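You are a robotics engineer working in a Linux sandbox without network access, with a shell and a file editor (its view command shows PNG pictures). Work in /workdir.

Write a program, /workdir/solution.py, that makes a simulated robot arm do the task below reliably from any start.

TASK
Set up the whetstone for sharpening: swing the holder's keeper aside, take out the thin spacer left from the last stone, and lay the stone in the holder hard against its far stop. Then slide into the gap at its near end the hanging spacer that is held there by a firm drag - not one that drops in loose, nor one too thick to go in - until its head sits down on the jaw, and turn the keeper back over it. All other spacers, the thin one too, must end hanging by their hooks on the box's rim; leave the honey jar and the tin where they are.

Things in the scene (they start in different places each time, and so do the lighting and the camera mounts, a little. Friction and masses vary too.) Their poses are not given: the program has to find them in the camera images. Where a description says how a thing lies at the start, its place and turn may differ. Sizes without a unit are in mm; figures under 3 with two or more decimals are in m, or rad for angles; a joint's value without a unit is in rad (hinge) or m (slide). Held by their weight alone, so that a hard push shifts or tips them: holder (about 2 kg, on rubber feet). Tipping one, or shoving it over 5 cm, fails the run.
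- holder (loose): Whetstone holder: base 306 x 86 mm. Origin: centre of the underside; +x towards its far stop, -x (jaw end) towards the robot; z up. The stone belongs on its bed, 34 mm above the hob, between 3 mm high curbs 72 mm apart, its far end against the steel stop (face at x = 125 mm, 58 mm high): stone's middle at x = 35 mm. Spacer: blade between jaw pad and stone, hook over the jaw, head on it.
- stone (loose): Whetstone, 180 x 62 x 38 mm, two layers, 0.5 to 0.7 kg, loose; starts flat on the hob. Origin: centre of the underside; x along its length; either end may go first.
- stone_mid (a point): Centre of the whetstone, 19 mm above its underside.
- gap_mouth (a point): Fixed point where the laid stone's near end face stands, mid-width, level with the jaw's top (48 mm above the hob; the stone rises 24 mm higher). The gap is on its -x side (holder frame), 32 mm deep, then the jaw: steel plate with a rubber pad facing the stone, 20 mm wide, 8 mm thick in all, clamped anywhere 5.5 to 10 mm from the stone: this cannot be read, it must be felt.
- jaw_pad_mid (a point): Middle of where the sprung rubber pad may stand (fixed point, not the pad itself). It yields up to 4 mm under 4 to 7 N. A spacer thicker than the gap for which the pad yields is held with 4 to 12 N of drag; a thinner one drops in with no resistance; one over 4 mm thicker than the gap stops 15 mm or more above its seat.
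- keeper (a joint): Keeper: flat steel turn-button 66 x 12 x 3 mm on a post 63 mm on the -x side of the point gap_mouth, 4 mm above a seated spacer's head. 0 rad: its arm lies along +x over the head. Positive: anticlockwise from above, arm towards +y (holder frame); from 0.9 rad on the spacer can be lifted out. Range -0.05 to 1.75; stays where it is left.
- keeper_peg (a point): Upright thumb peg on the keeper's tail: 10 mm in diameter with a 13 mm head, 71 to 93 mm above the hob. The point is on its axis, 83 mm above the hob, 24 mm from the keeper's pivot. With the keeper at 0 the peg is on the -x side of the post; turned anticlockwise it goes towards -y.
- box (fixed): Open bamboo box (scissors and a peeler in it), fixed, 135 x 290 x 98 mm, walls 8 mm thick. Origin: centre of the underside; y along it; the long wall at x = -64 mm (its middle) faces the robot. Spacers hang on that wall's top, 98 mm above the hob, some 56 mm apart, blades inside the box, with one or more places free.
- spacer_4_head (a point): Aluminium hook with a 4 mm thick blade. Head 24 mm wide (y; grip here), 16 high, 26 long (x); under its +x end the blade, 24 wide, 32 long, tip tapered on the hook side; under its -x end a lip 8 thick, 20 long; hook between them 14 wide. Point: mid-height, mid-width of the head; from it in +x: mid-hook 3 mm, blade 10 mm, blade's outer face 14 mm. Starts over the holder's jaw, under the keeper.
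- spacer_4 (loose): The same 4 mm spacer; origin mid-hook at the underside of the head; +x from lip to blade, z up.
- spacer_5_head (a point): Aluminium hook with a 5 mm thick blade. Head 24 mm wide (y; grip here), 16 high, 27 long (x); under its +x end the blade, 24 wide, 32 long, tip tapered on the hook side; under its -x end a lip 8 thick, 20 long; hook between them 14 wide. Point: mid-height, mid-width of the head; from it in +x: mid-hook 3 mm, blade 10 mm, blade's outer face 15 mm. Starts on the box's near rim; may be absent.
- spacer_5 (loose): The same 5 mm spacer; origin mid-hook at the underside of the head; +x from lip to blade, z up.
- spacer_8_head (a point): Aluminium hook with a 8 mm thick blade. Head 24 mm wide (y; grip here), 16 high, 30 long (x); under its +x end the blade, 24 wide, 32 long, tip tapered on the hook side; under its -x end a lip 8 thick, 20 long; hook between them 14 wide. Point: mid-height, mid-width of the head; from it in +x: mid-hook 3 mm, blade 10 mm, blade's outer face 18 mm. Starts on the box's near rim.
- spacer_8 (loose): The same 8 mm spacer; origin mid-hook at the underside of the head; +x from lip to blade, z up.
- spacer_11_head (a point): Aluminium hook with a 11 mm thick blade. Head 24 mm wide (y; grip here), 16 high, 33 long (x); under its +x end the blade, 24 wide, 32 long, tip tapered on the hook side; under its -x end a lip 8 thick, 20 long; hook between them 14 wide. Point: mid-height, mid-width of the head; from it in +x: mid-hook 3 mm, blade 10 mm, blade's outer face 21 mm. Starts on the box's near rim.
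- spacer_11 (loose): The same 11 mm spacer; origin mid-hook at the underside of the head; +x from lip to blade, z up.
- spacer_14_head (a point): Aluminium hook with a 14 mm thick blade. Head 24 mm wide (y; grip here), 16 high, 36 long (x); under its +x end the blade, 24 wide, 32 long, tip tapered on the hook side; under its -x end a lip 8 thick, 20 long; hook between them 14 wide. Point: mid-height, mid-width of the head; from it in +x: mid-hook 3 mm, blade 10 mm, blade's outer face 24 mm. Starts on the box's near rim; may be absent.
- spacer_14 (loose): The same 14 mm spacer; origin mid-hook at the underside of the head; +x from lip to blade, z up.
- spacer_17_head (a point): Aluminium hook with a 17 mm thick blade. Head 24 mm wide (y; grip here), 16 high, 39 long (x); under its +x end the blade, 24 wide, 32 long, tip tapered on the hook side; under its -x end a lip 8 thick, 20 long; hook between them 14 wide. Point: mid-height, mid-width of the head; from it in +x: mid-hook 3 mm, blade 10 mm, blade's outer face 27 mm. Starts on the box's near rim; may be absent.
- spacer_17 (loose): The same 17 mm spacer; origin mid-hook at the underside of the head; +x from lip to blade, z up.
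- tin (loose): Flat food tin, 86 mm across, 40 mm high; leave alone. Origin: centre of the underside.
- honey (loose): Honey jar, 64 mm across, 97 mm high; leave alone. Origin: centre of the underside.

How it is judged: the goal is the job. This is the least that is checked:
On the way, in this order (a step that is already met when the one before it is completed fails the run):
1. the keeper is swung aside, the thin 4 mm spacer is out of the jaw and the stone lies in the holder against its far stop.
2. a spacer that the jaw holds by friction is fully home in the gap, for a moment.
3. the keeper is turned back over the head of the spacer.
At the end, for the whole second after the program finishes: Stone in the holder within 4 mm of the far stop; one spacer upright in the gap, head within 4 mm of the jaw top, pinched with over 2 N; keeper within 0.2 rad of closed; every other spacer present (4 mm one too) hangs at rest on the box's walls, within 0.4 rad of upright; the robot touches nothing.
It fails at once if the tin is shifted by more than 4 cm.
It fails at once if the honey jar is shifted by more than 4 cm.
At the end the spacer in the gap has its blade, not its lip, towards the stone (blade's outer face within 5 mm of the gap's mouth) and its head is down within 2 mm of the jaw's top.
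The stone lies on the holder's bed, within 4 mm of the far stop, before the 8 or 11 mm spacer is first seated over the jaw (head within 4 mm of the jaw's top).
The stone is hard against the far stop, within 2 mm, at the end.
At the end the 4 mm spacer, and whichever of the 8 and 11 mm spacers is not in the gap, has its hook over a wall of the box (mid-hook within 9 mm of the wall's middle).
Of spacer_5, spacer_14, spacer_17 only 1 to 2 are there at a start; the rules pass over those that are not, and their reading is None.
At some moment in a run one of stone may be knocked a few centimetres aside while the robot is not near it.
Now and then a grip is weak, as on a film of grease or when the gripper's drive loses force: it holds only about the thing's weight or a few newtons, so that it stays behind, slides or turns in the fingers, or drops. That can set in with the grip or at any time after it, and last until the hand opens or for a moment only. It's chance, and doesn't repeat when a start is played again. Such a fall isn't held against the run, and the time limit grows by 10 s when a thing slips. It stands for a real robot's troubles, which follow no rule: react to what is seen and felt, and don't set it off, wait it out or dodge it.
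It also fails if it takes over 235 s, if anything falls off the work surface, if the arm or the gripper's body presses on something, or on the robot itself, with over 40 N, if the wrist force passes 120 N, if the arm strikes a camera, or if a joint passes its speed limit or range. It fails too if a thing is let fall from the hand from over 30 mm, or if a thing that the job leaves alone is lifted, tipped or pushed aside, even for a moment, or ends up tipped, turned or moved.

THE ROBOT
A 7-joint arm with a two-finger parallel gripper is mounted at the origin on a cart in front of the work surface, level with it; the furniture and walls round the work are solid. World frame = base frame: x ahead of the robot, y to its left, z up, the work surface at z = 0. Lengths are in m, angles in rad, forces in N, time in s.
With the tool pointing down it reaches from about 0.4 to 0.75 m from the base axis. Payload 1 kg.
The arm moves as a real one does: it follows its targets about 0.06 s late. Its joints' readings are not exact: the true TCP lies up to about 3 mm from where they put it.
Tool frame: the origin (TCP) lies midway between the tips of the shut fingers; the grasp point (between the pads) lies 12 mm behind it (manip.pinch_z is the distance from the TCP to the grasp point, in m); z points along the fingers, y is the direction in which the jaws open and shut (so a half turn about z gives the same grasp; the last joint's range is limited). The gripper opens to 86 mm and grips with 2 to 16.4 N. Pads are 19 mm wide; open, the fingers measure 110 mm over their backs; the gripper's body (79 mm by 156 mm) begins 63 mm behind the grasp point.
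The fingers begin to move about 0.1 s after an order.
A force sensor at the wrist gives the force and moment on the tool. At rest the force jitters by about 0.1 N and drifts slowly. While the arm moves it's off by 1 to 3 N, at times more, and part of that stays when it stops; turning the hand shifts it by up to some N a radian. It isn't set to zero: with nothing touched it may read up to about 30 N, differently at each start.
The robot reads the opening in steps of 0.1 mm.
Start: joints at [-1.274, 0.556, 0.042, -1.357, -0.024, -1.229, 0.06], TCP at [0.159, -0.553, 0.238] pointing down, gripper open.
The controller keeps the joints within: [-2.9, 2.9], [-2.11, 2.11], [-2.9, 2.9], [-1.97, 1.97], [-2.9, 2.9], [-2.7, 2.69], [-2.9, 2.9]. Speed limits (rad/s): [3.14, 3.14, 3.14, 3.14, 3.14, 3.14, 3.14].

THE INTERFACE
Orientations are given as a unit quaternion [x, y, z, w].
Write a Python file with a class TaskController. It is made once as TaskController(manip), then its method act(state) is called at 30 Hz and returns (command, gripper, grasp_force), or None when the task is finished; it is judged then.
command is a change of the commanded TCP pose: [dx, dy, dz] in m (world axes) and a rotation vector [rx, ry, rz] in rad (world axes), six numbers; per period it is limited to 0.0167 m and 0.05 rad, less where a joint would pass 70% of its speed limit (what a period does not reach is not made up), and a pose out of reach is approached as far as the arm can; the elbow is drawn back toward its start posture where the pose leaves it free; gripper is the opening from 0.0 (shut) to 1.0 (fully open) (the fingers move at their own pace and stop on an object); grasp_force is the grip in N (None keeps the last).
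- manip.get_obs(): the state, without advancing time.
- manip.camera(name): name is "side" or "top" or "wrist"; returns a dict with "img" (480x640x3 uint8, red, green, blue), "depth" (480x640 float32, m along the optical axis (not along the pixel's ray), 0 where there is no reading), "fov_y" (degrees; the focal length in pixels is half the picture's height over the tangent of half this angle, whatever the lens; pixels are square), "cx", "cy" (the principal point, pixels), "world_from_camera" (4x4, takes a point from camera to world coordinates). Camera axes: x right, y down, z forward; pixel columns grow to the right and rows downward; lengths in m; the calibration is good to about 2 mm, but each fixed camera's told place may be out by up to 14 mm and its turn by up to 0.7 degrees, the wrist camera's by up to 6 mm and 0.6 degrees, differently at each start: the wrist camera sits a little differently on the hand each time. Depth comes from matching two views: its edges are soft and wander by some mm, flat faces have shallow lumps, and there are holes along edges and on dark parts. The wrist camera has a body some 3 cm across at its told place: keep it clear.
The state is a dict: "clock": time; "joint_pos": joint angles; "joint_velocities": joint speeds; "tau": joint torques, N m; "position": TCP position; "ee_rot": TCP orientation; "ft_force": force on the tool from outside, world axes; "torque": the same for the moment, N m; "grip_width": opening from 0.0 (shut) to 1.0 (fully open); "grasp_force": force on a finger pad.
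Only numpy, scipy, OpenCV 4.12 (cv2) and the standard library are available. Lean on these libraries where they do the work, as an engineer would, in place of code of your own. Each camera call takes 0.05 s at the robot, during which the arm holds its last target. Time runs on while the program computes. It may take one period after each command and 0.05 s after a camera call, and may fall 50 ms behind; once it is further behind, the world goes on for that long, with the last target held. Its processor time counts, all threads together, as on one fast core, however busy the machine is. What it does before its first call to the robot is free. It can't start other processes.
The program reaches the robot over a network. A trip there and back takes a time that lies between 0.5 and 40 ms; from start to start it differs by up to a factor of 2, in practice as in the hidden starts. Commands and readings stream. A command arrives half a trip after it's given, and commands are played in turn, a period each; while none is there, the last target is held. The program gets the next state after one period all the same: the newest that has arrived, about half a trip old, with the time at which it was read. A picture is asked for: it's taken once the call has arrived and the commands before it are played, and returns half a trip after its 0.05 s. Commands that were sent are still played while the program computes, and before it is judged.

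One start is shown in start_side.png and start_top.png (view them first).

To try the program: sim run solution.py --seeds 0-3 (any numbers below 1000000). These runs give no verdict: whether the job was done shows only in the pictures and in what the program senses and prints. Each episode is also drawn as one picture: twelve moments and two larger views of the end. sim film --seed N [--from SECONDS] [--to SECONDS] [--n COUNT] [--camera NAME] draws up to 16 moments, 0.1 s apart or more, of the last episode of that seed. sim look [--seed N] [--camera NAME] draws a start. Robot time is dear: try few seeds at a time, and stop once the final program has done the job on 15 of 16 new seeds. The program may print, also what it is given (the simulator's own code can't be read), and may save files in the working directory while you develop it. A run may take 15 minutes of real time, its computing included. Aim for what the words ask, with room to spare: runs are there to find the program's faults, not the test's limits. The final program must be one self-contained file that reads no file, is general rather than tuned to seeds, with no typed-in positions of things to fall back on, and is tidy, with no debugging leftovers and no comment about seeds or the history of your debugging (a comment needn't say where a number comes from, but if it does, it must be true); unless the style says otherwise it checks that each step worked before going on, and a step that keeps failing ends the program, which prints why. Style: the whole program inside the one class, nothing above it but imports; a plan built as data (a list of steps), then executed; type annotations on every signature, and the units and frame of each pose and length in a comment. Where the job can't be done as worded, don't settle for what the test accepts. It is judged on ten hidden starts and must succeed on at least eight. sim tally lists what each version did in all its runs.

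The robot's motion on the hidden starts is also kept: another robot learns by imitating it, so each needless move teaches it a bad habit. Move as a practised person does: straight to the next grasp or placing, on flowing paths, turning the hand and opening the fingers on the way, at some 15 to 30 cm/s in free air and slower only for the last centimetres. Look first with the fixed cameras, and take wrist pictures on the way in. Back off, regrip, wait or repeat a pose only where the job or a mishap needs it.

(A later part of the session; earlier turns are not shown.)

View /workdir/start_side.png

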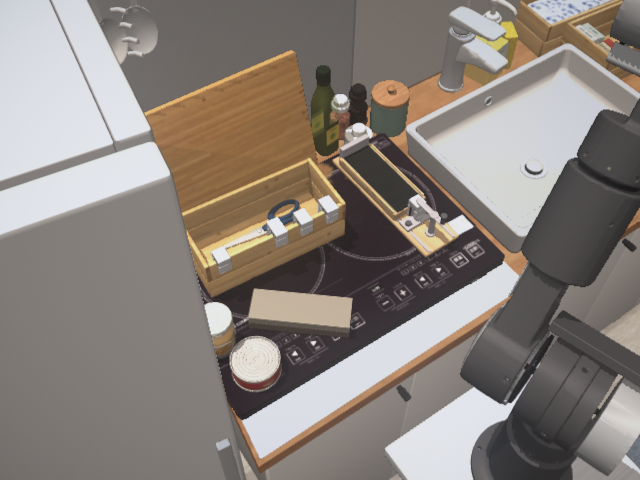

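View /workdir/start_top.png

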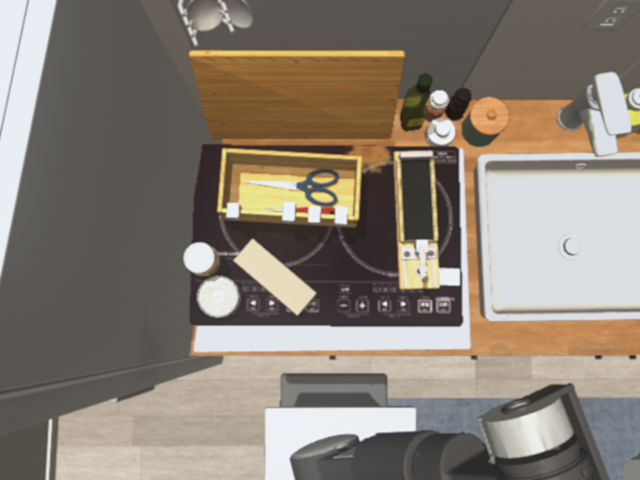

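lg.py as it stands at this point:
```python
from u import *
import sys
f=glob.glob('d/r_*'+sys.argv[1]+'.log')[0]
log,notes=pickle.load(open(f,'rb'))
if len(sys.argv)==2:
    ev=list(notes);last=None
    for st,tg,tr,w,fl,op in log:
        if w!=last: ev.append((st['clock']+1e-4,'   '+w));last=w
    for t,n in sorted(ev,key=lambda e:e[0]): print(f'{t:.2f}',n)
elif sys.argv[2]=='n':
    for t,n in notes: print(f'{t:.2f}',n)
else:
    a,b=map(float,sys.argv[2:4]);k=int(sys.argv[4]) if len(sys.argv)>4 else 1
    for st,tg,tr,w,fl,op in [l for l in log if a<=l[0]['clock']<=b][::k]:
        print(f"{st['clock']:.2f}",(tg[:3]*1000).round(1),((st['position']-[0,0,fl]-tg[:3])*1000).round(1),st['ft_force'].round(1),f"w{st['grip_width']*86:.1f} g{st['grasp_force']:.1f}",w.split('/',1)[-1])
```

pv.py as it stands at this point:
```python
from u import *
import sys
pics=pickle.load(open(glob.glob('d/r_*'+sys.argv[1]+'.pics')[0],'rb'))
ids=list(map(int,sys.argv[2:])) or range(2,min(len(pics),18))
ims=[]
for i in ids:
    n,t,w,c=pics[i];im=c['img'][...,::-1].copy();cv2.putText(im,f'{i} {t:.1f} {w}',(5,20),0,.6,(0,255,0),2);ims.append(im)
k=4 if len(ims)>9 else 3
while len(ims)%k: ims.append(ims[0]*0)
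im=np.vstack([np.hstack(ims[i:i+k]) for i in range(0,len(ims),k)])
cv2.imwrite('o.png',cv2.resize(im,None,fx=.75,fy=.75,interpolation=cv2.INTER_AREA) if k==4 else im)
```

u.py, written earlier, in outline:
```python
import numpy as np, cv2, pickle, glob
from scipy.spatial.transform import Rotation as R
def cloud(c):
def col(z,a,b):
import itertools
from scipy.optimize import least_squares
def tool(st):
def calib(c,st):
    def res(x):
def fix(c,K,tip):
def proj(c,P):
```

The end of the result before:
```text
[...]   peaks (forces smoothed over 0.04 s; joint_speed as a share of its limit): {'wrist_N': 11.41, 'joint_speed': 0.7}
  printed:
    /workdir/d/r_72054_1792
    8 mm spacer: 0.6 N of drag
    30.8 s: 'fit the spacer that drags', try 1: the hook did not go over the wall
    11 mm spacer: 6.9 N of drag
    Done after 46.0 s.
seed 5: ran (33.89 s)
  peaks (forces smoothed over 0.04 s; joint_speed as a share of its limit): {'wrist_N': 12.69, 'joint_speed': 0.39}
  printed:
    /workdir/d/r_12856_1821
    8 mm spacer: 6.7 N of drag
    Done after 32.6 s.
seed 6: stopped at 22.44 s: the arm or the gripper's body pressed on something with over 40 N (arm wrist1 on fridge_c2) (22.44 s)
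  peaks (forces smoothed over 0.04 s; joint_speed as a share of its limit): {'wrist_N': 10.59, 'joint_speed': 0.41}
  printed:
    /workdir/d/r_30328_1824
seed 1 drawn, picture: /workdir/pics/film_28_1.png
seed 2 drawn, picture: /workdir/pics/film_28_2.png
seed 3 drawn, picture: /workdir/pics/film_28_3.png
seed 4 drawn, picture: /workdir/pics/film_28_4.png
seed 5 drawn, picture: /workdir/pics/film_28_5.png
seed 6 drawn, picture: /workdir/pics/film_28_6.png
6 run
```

```bash
cd /workdir; for i in 1790 1792; do python3 lg.py $i n | head -42; echo; done; python3 lg.py 1824 n; python3 lg.py 1792 29.6 32 2; python3 pv.py 1790 9 10 11 12 13 14 15 16 17;python3 - <<'E'
from u import *
log,notes=pickle.load(open(glob.glob('d/r_*1824.log')[0],'rb'))
for st,tg,tr,w,fl,op in log[::20]: print(round(st['clock'],1),st['position'],st['joint_pos'].round(2),w)
E
```

View /workdir/o.png

View /workdir/pics/film_28_6.png

```text
2.02 _see_holder [ 0.5157 -0.1434  0.      0.0145  0.      0.    ] 0.0004
2.99 _see_holder [ 0.5156 -0.1432  0.      0.0145  0.      0.    ] 0.0003
2.99 _see_keeper -0.0078
6.69 _see_holder [ 0.5161 -0.1431  0.      0.0145  0.      0.    ] 0.0002
6.69 _see_keeper 1.2535
6.69 _see_spacer jaw [-0.0661 -0.0005  0.0484  0.0355  0.      0.    ] [4.     4.     4.     3.6171]
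8.16 _grasped [ 0.0024  0.     -0.0025  0.      0.      0.    ] 0.024
9.62 _see_box [ 0.6189  0.1101  0.     -0.0675  0.      0.    ] 0.0002
9.62 _see_spacer rim [-0.0651 -0.003   0.0976 -0.      0.      0.    ] [11.1288]
9.62 _see_held_spacer [ 0.0019  0.     -0.0027  0.      0.      0.    ]
12.76 _see_stone [ 4.1480e-01  8.9600e-02  1.0000e-04 -1.4114e+00  1.1000e-03 -2.6000e-03] [-9.7900e-02  2.3420e-01  1.0000e-04 -1.4259e+00  1.1000e-03 -2.6000e-03] stop None short None
14.43 _grasped [-0.0001  0.     -0.0132  0.      0.      0.    ] 0.0622
14.86 _see_held_stone [-0.0002  0.0004 -0.0132 -0.0039 -0.0029  0.005 ]
16.93 _see_held_stone [-0.0006  0.0002 -0.0132 -0.0001 -0.0011  0.0033]
20.06 _see_stone [ 5.511e-01 -1.430e-01  3.440e-02  1.600e-02  1.500e-03  3.000e-04] [ 0.035  -0.0004  0.0344  0.0015  0.0015  0.0003] stop 0.0013 short 0.0013
21.39 _see_box [ 0.619   0.1097  0.     -0.0682  0.      0.    ] 0.0
21.39 _see_spacer rim [-0.0645 -0.1113  0.0982 -0.      0.      0.    ] [4.     3.6171 3.8308 4.2929]
21.39 _see_spacer rim [-0.065  -0.0013  0.0981 -0.      0.      0.    ] [11.1288 10.9718]
21.39 _see_spacer rim [-0.0647  0.0556  0.0981 -0.      0.      0.    ] [4.5546]
21.39 _see_spacer rim [-0.0648  0.1102  0.0979 -0.      0.      0.    ] [7.6751]
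21.93 _see_box [ 0.6191  0.1097  0.     -0.0678  0.      0.    ] 0.0001
21.93 _see_spacer rim [-0.0651  0.1108  0.0977 -0.0004  0.      0.    ] [7.6751 7.8029]
23.32 _grasped [-0.0013  0.     -0.0021  0.      0.      0.    ] 0.024
25.43 _see_held_spacer [-0.0006  0.     -0.002   0.      0.      0.    ]
25.43 _see_holder [ 0.5161 -0.1433  0.      0.0145  0.      0.    ] 0.0001
25.43 _see_stone [ 0.5521 -0.144   0.0345  0.0058  0.0018  0.0048] [ 0.036  -0.0012  0.0345 -0.0087  0.0018  0.0048] stop None short None
30.19 _see_box [ 0.6189  0.1106  0.     -0.0662  0.      0.    ] 0.0001
30.19 _see_spacer rim [-0.0645 -0.1124  0.0979  0.      0.      0.    ] [3.6171 3.8308 4.2929 3.7584]
30.19 _see_spacer rim [-0.0647 -0.0029  0.0981  0.      0.      0.    ] [11.1288 10.9718 10.6686]
30.19 _see_spacer rim [-0.0648  0.0541  0.0981  0.      0.      0.    ] [4.5546 5.0608]
30.19 _see_held_spacer [-0.002   0.     -0.0021  0.      0.0522  0.    ]
32.42 _see_box [ 0.6191  0.1106  0.     -0.0668  0.      0.    ] 0.0002
32.42 _see_spacer rim [-0.0651 -0.0024  0.0979  0.0005  0.      0.    ] [11.1288 10.9718 10.6686 10.7657]
33.83 _grasped [-0.0044  0.     -0.0019  0.      0.      0.    ] 0.024
35.52 _see_held_spacer [-0.004  0.    -0.002  0.     0.     0.   ]
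35.52 _see_holder [ 0.5161 -0.1432  0.      0.0145  0.      0.    ] 0.0002
35.52 _see_stone [ 0.5445 -0.1444  0.0344 -0.0074 -0.      0.0027] [ 0.0284 -0.0015  0.0344 -0.0219 -0.      0.0027] stop None short None
37.23 _see_box [ 0.6189  0.1105  0.     -0.0664  0.      0.    ] 0.0002
37.23 _see_spacer rim [-0.065  -0.1119  0.0977  0.      0.      0.    ] [3.8308 4.2929 3.7584 4.3047]
37.23 _see_spacer rim [-0.064  -0.0599  0.0979  0.      0.      0.    ] [7.8029 7.2439 7.6936 7.7144]
37.23 _see_spacer rim [-0.0648  0.0543  0.0978  0.      0.      0.    ] [4.5546 5.0608 4.7577]
37.23 _see_held_spacer [-0.0039  0.     -0.002   0.      0.      0.    ]

2.08 _see_holder [ 0.5513 -0.1833  0.     -0.1159  0.      0.    ] -0.001
3.02 _see_holder [ 0.5512 -0.1831  0.     -0.1159  0.      0.    ] -0.0007
3.02 _see_keeper -0.0044
6.45 _see_holder [ 0.5517 -0.1833  0.     -0.1159  0.      0.    ] -0.0008
6.45 _see_keeper 1.1361
6.45 _see_spacer jaw [-0.066   0.0013  0.0486  0.0159  0.      0.    ] [4.     4.     4.     3.7211]
7.92 _grasped [ 0.0027  0.     -0.0017  0.      0.      0.    ] 0.024
9.92 _see_box [ 0.6378  0.0451  0.     -0.0629  0.      0.    ] -0.0008
9.92 _see_spacer rim [-0.0649  0.002   0.0982  0.      0.      0.    ] [11.2698]
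9.92 _see_spacer rim [-0.0647  0.0566  0.098   0.      0.      0.    ] [17.0554]
9.92 _see_held_spacer [ 0.0022  0.     -0.0016  0.      0.      0.    ]
13.25 _see_stone [ 4.7880e-01  1.4800e-02  3.0000e-04  1.4567e+00  1.0000e-04 -2.5000e-03] [-9.5300e-02  1.8830e-01  3.0000e-04  1.5726e+00  1.0000e-04 -2.5000e-03] stop None short None
15.48 _grasped [ 0.0015  0.     -0.0138  0.      0.      0.    ] 0.0622
15.92 _see_held_stone [ 0.0028  0.0001 -0.0135 -0.0014 -0.0014 -0.0103]
18.02 _see_held_stone [ 0.0027 -0.0001 -0.0135  0.     -0.0009 -0.0091]
21.72 _see_stone [ 0.5855 -0.1918  0.0344 -0.1117  0.0023  0.0018] [ 0.0346 -0.0046  0.0344  0.0042  0.0023  0.0018] stop 0.0011 short 0.0015
22.28 _see_box [ 0.6405  0.0456  0.     -0.0665  0.      0.    ] -0.0012
22.28 _see_spacer rim [-0.0675 -0.1092  0.0983 -0.      0.      0.    ] [8.1255]
22.78 _see_box [ 0.6372  0.0458  0.     -0.0603  0.      0.    ] -0.001
22.78 _see_spacer rim [-0.0649 -0.108   0.0982 -0.0062  0.      0.    ] [8.1255]
24.18 _grasped [-0.0013  0.     -0.0015  0.      0.      0.    ] 0.024
25.45 _see_held_spacer [-0.0012  0.     -0.0013  0.      0.      0.    ]
25.45 _see_holder [ 0.5516 -0.1836  0.     -0.1159  0.      0.    ] -0.001
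25.45 _see_stone [ 0.587  -0.1911  0.0345 -0.1056 -0.001   0.0022] [ 0.036  -0.0034  0.0345  0.0103 -0.001   0.0022] stop None short None
29.85 _see_box [ 0.6387  0.046   0.     -0.0319  0.      0.    ] -0.001
29.85 _see_spacer rim [-0.0665  0.0019  0.0982 -0.      0.      0.    ] [11.2698 11.529 ]
29.85 _see_held_spacer [-0.0012  0.     -0.0013  0.      0.      0.    ]
31.52 _see_box [ 0.6372  0.0458  0.     -0.0607  0.      0.    ] -0.001
31.52 _see_spacer rim [-0.0648  0.0009  0.0983  0.     -0.0183  0.0484] [11.2698 11.529  11.6987]
31.52 _see_held_spacer [-0.0018  0.     -0.0012  0.      0.      0.    ]
34.55 _see_box [ 0.6376  0.0458  0.     -0.0622  0.      0.    ] -0.001
34.55 _see_spacer rim [-0.0647  0.0015  0.0983  0.0015 -0.0183  0.0484] [11.2698 11.529  11.6987 11.3363]
35.95 _grasped [-0.0043  0.     -0.0009  0.      0.      0.    ] 0.0243
37.55 _see_held_spacer [-0.0042  0.     -0.0008  0.      0.      0.    ]
37.55 _see_holder [ 0.5517 -0.1833  0.     -0.1159  0.      0.    ] -0.001
37.55 _see_stone [ 0.5871 -0.1911  0.0347 -0.1048 -0.0017  0.0035] [ 0.0361 -0.0036  0.0347  0.0111 -0.0017  0.0035] stop None short None
41.42 _see_spacer jaw [-0.0717 -0.0011  0.0487  0.0102 -0.0255 -0.0382] [11.529  11.6987 11.3363 11.1974]
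42.18 _see_holder [ 0.5519 -0.1807  0.     -0.1008  0.      0.    ] -0.0007
42.18 _see_keeper 1.1352
45.62 _see_holder [ 0.5511 -0.1828  0.     -0.1129  0.      0.    ] -0.0009
45.62 _see_keeper 0.0229

2.04 _see_holder [ 0.5171 -0.1555  0.     -0.0409  0.      0.    ] -0.0005
2.98 _see_holder [ 0.517  -0.1554  0.     -0.0409  0.      0.    ] -0.0004
2.98 _see_keeper 0.0129
6.69 _see_holder [ 0.5173 -0.1555  0.     -0.0409  0.      0.    ] -0.0005
6.69 _see_keeper 1.2245
6.69 _see_spacer jaw [-0.066  -0.0015  0.0483 -0.0091  0.      0.    ] [4.     4.     4.     3.7799]
8.17 _grasped [ 0.0027  0.     -0.0024  0.      0.      0.    ] 0.024
9.90 _see_box [ 0.6342  0.1318  0.     -0.0326  0.      0.    ] -0.0005
9.90 _see_spacer rim [-0.0649 -0.1085  0.0978 -0.      0.      0.    ] [17.295]
9.90 _see_spacer rim [-0.0649 -0.0037  0.0977 -0.      0.      0.    ] [14.2062]
9.90 _see_spacer rim [-0.0648  0.0514  0.0977 -0.      0.      0.    ] [11.0364]
9.90 _see_held_spacer [ 0.0027  0.     -0.0023  0.      0.      0.    ]
12.57 _see_stone [ 4.510e-01  1.254e-01  4.000e-04 -7.931e-01  1.500e-03  1.660e-02] [-7.770e-02  2.779e-01  4.000e-04 -7.522e-01  1.500e-03  1.660e-02] stop None short None
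14.25 _grasped [ 0.0003  0.     -0.013   0.      0.      0.    ] 0.0623
14.68 _see_held_stone [-0.0001 -0.0002 -0.013  -0.0002 -0.002  -0.0135]
16.69 _see_held_stone [-0.0001 -0.0002 -0.0131  0.0005 -0.0033 -0.0139]
19.83 _see_stone [ 0.5529 -0.157   0.0344 -0.0364  0.0007 -0.0011] [ 0.0357 -0.0001  0.0344  0.0045  0.0007 -0.0011] stop 0.001 short 0.0003
29.62 [537.6 -97.9 173.2] [-14.2 -26.    1.9] [-7.6  0.5 -3.1] w24.0 g16.4 hang/arc_to/approach/go
29.68 [546.8 -83.7 175.1] [-12.1 -23.2   2.1] [-5.1 -0.6 -2.1] w24.0 g16.4 hang/arc_to/approach
29.75 [554.  -72.5 177.2] [-10.2 -18.6   0.5] [-6.1 -1.2 -3.3] w24.0 g16.4 hang/arc_to/approach
29.82 [558.3 -65.7 178.7] [ -6.2 -11.9   0.8] [-5.2 -1.1 -2.5] w24.0 g16.4 hang/arc_to/approach
29.95 [560.4 -63.1 178.4] [1.9 0.6 3.4] [-5.2  1.  -2.7] w24.0 g16.4 hang/go
30.02 [562.2 -63.1 175.3] [-2.  -2.2  5.7] [-8.1 -1.5 -2.1] w24.0 g16.4 hang/go
30.08 [565.3 -63.7 168.9] [-2.3 -3.  10.4] [-6.1 -1.9 -1.9] w24.0 g16.4 hang/go
30.15 [568.7 -64.3 160.4] [-3.5  1.1 13.6] [-7.7 -0.3 -2. ] w24.0 g16.4 hang/go
30.22 [571.1 -64.8 151.7] [-1.5  3.7 13.7] [-5.6  0.  -2.7] w24.0 g16.4 hang/feel
30.28 [572.  -64.9 144.3] [ 0.4  3.5 10.8] [-6.7 -0.1 -3.3] w24.0 g16.4 hang/feel
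30.35 [572.1 -64.9 138.6] [2.7 2.1 7.9] [-6.7  0.  -4.2] w24.0 g16.4 hang/feel
30.42 [572.1 -64.9 134.2] [5.3 1.  6.8] [-5.7 -0.8 -3.6] w24.0 g16.4 hang/feel
30.48 [572.1 -64.9 130.7] [4.5 1.2 5.6] [-6.2 -0.1 -3.1] w24.0 g16.4 hang/feel
30.55 [572.1 -64.9 127.3] [3.1 1.3 4.9] [-6.9 -0.6 -3.3] w24.0 g16.4 hang/feel
30.62 [572.1 -64.9 123.8] [2.  1.  5.2] [-6.5 -0.6 -2.5] w24.0 g16.4 hang/feel
30.68 [572.1 -64.9 120.4] [1.4 0.8 5.4] [-6.7 -0.6 -2.7] w24.0 g16.4 hang/feel
30.75 [572.1 -64.9 117. ] [0.7 0.8 5.2] [-6.5 -0.9 -2.2] w24.0 g16.4 hang/feel
30.82 [572.6 -64.3 119.5] [ 0.   0.  -0.2] [-7.7 -0.   5.1] w24.0 g16.4 go
30.88 [572.6 -64.3 121. ] [ 0.6 -0.  -2. ] [-8.1 -0.6  8.1] w24.0 g16.4 go
30.95 [572.6 -64.3 125. ] [ 0.6 -0.5 -6.1] [-4.9  4.8  8.2] w24.0 g16.4 go
31.02 [572.6 -64.3 131.5] [  0.5  -0.4 -12.4] [-3.9  0.3  1. ] w24.0 g16.4 go
31.08 [572.6 -64.3 139.3] [ -6.5  -0.7 -19.6] [-7.2  0.1 -5.3] w24.0 g16.4 go
31.15 [572.6 -64.3 147.3] [ -7.2  -2.7 -20.8] [-6.4 -0.4 -4. ] w24.0 g16.4 go
31.22 [572.6 -64.3 155.3] [ -3.2  -2.5 -17.2] [-5.7 -1.6 -2.4] w24.0 g16.4 go
31.28 [572.6 -64.3 163.3] [ -0.2  -0.6 -14.7] [-5.7 -1.  -2.2] w24.0 g16.4 go
31.35 [571.6 -64.2 170.6] [  0.9   0.  -13.2] [-6.4 -0.3 -3. ] w24.0 g16.4 hang/arc_to/approach
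31.42 [569.4 -64.1 176. ] [  3.2  -0.8 -10.3] [-6.1 -0.9 -3. ] w24.0 g16.4 hang/arc_to/approach
31.48 [566.8 -63.9 178.6] [ 4.8 -1.3 -5.7] [-6.4 -0.7 -2.7] w24.0 g16.4 hang/arc_to/approach
31.62 [565.3 -63.7 178.3] [6.3 0.3 3. ] [-6.3 -0.7 -1.6] w24.0 g16.4 hang/go
31.68 [565.5 -63.4 174.2] [4.8 1.1 5.8] [-5.6 -0.  -2.3] w24.0 g16.4 hang/go
31.75 [566.4 -63.  166.5] [-0.4  0.1 11.2] [-7.9 -0.4 -3.3] w24.0 g16.4 hang/go
31.82 [567.4 -62.5 156.9] [ 0.5 -1.5 18.5] [-7.  -0.9 -1. ] w24.0 g16.4 hang/go
31.88 [567.9 -62.3 147.9] [ 1.4 -1.9 18.6] [-5.9 -0.8 -2.3] w24.0 g16.4 hang/feel
31.95 [568.  -62.2 141.1] [-0.3 -0.9 12.3] [-6.  -0.9 -4. ] w24.0 g16.4 hang/feel
0.0 [ 0.1589 -0.5489  0.2355] [-1.27  0.56  0.04 -1.37 -0.02 -1.23  0.06] survey/approach/go
0.8 [ 0.2276 -0.4473  0.2256] [-1.1   0.41  0.07 -1.63 -0.03 -1.1  -0.05] survey/approach/go
1.5 [ 0.3308 -0.2962  0.207 ] [-0.79  0.3   0.15 -1.86 -0.05 -0.98 -0.13] survey/approach/go
2.2 [ 0.4222 -0.1601  0.1905] [-0.48  0.32  0.23 -1.89 -0.09 -0.93 -0.15] turn_keeper/approach/go
2.9 [ 0.3886 -0.1517  0.1344] [-0.22  0.43 -0.12 -1.96  0.07 -0.76 -0.35] turn_keeper/approach
3.6 [ 0.3751 -0.1497  0.0855] [-0.06  0.58 -0.36 -1.96  0.32 -0.65 -0.59] turn_keeper/feel
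4.3 [ 0.3744 -0.1499  0.0789] [-0.05  0.6  -0.37 -1.96  0.36 -0.64 -0.63] turn_keeper/swing
5.0 [ 0.3771 -0.1677  0.0751] [-0.15  0.6  -0.29 -1.95  0.27 -0.64 -0.93] turn_keeper/swing
5.6 [ 0.3917 -0.1739  0.0803] [-0.19  0.58 -0.24 -1.95  0.23 -0.62 -1.14] turn_keeper/release
6.3 [ 0.3943 -0.171   0.1165] [-0.13  0.54 -0.3  -1.89  0.22 -0.75 -1.01] turn_keeper/approach/go
7.0 [ 0.4408 -0.1536  0.1137] [-0.02  0.64 -0.4  -1.75  0.32 -0.82 -0.52] clear_jaw/take/go
7.7 [ 0.4488 -0.1541  0.0532] [-0.07  0.73 -0.32 -1.78  0.34 -0.69 -0.53] clear_jaw/take/feel
8.4 [ 0.4485 -0.1538  0.0502] [-0.08  0.73 -0.31 -1.78  0.33 -0.68 -0.51] clear_jaw/take/lift/go
9.0 [ 0.4587 -0.1305  0.143 ] [ 0.    0.59 -0.34 -1.71  0.24 -0.89 -0.39] clear_jaw/hang/arc_to/go
9.7 [0.527  0.0208 0.178 ] [ 0.25  0.6  -0.26 -1.54  0.17 -1.02 -0.  ] clear_jaw/hang/arc_to/approach/go
10.4 [0.5696 0.0776 0.1455] [ 0.28  0.7  -0.17 -1.43  0.12 -1.02  0.12] clear_jaw/hang/feel
11.1 [0.5653 0.0779 0.1071] [ 0.26  0.73 -0.13 -1.49  0.11 -0.93  0.13] clear_jaw/hang/feel
11.8 [0.562  0.0774 0.0996] [ 0.24  0.73 -0.1  -1.5   0.08 -0.92  0.15] lay_stone/take_stone/arc_to/go
12.4 [0.476  0.0919 0.1597] [ 0.41  0.54 -0.25 -1.69  0.16 -0.93  0.65] lay_stone/take_stone/arc_to/approach
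13.2 [0.452  0.1186 0.0998] [ 0.5   0.61 -0.28 -1.81  0.24 -0.74  0.88] lay_stone/take_stone/go
13.8 [0.4499 0.1249 0.0134] [ 0.46  0.76 -0.21 -1.85  0.3  -0.55  0.84] lay_stone/take_stone/feel
14.5 [0.4487 0.125  0.013 ] [ 0.46  0.76 -0.21 -1.85  0.3  -0.55  0.84] lay_stone/carry_stone/approach
15.3 [0.4499 0.1241 0.0908] [ 0.5   0.62 -0.27 -1.82  0.25 -0.71  0.86] lay_stone/carry_stone/go
15.9 [ 0.446  -0.0184  0.099 ] [ 0.14  0.55 -0.19 -1.89  0.17 -0.7   0.26] lay_stone/carry_stone/approach/go
16.6 [ 0.5312 -0.1332  0.1006] [-0.18  0.67 -0.04 -1.6   0.05 -0.86 -0.14] lay_stone/carry_stone/approach
17.3 [ 0.5495 -0.1571  0.0694] [-0.24  0.76 -0.   -1.54  0.02 -0.86 -0.22] lay_stone/lower_stone/feel
18.0 [ 0.5494 -0.1561  0.0478] [-0.24  0.79  0.   -1.55  0.02 -0.81 -0.21] lay_stone/lower_stone/feel
18.7 [ 0.5529 -0.1561  0.0494] [-0.24  0.79  0.01 -1.54  0.01 -0.83 -0.21] lay_stone/lower_stone/feel
19.3 [ 0.5561 -0.1585  0.0471] [-0.25  0.79  0.01 -1.54  0.01 -0.8  -0.21] lay_stone/go
20.1 [ 0.5434 -0.1551  0.1577] [-0.24  0.63  0.   -1.49 -0.   -1.03 -0.19] fit_spacer/find_spacer/approach/go
```

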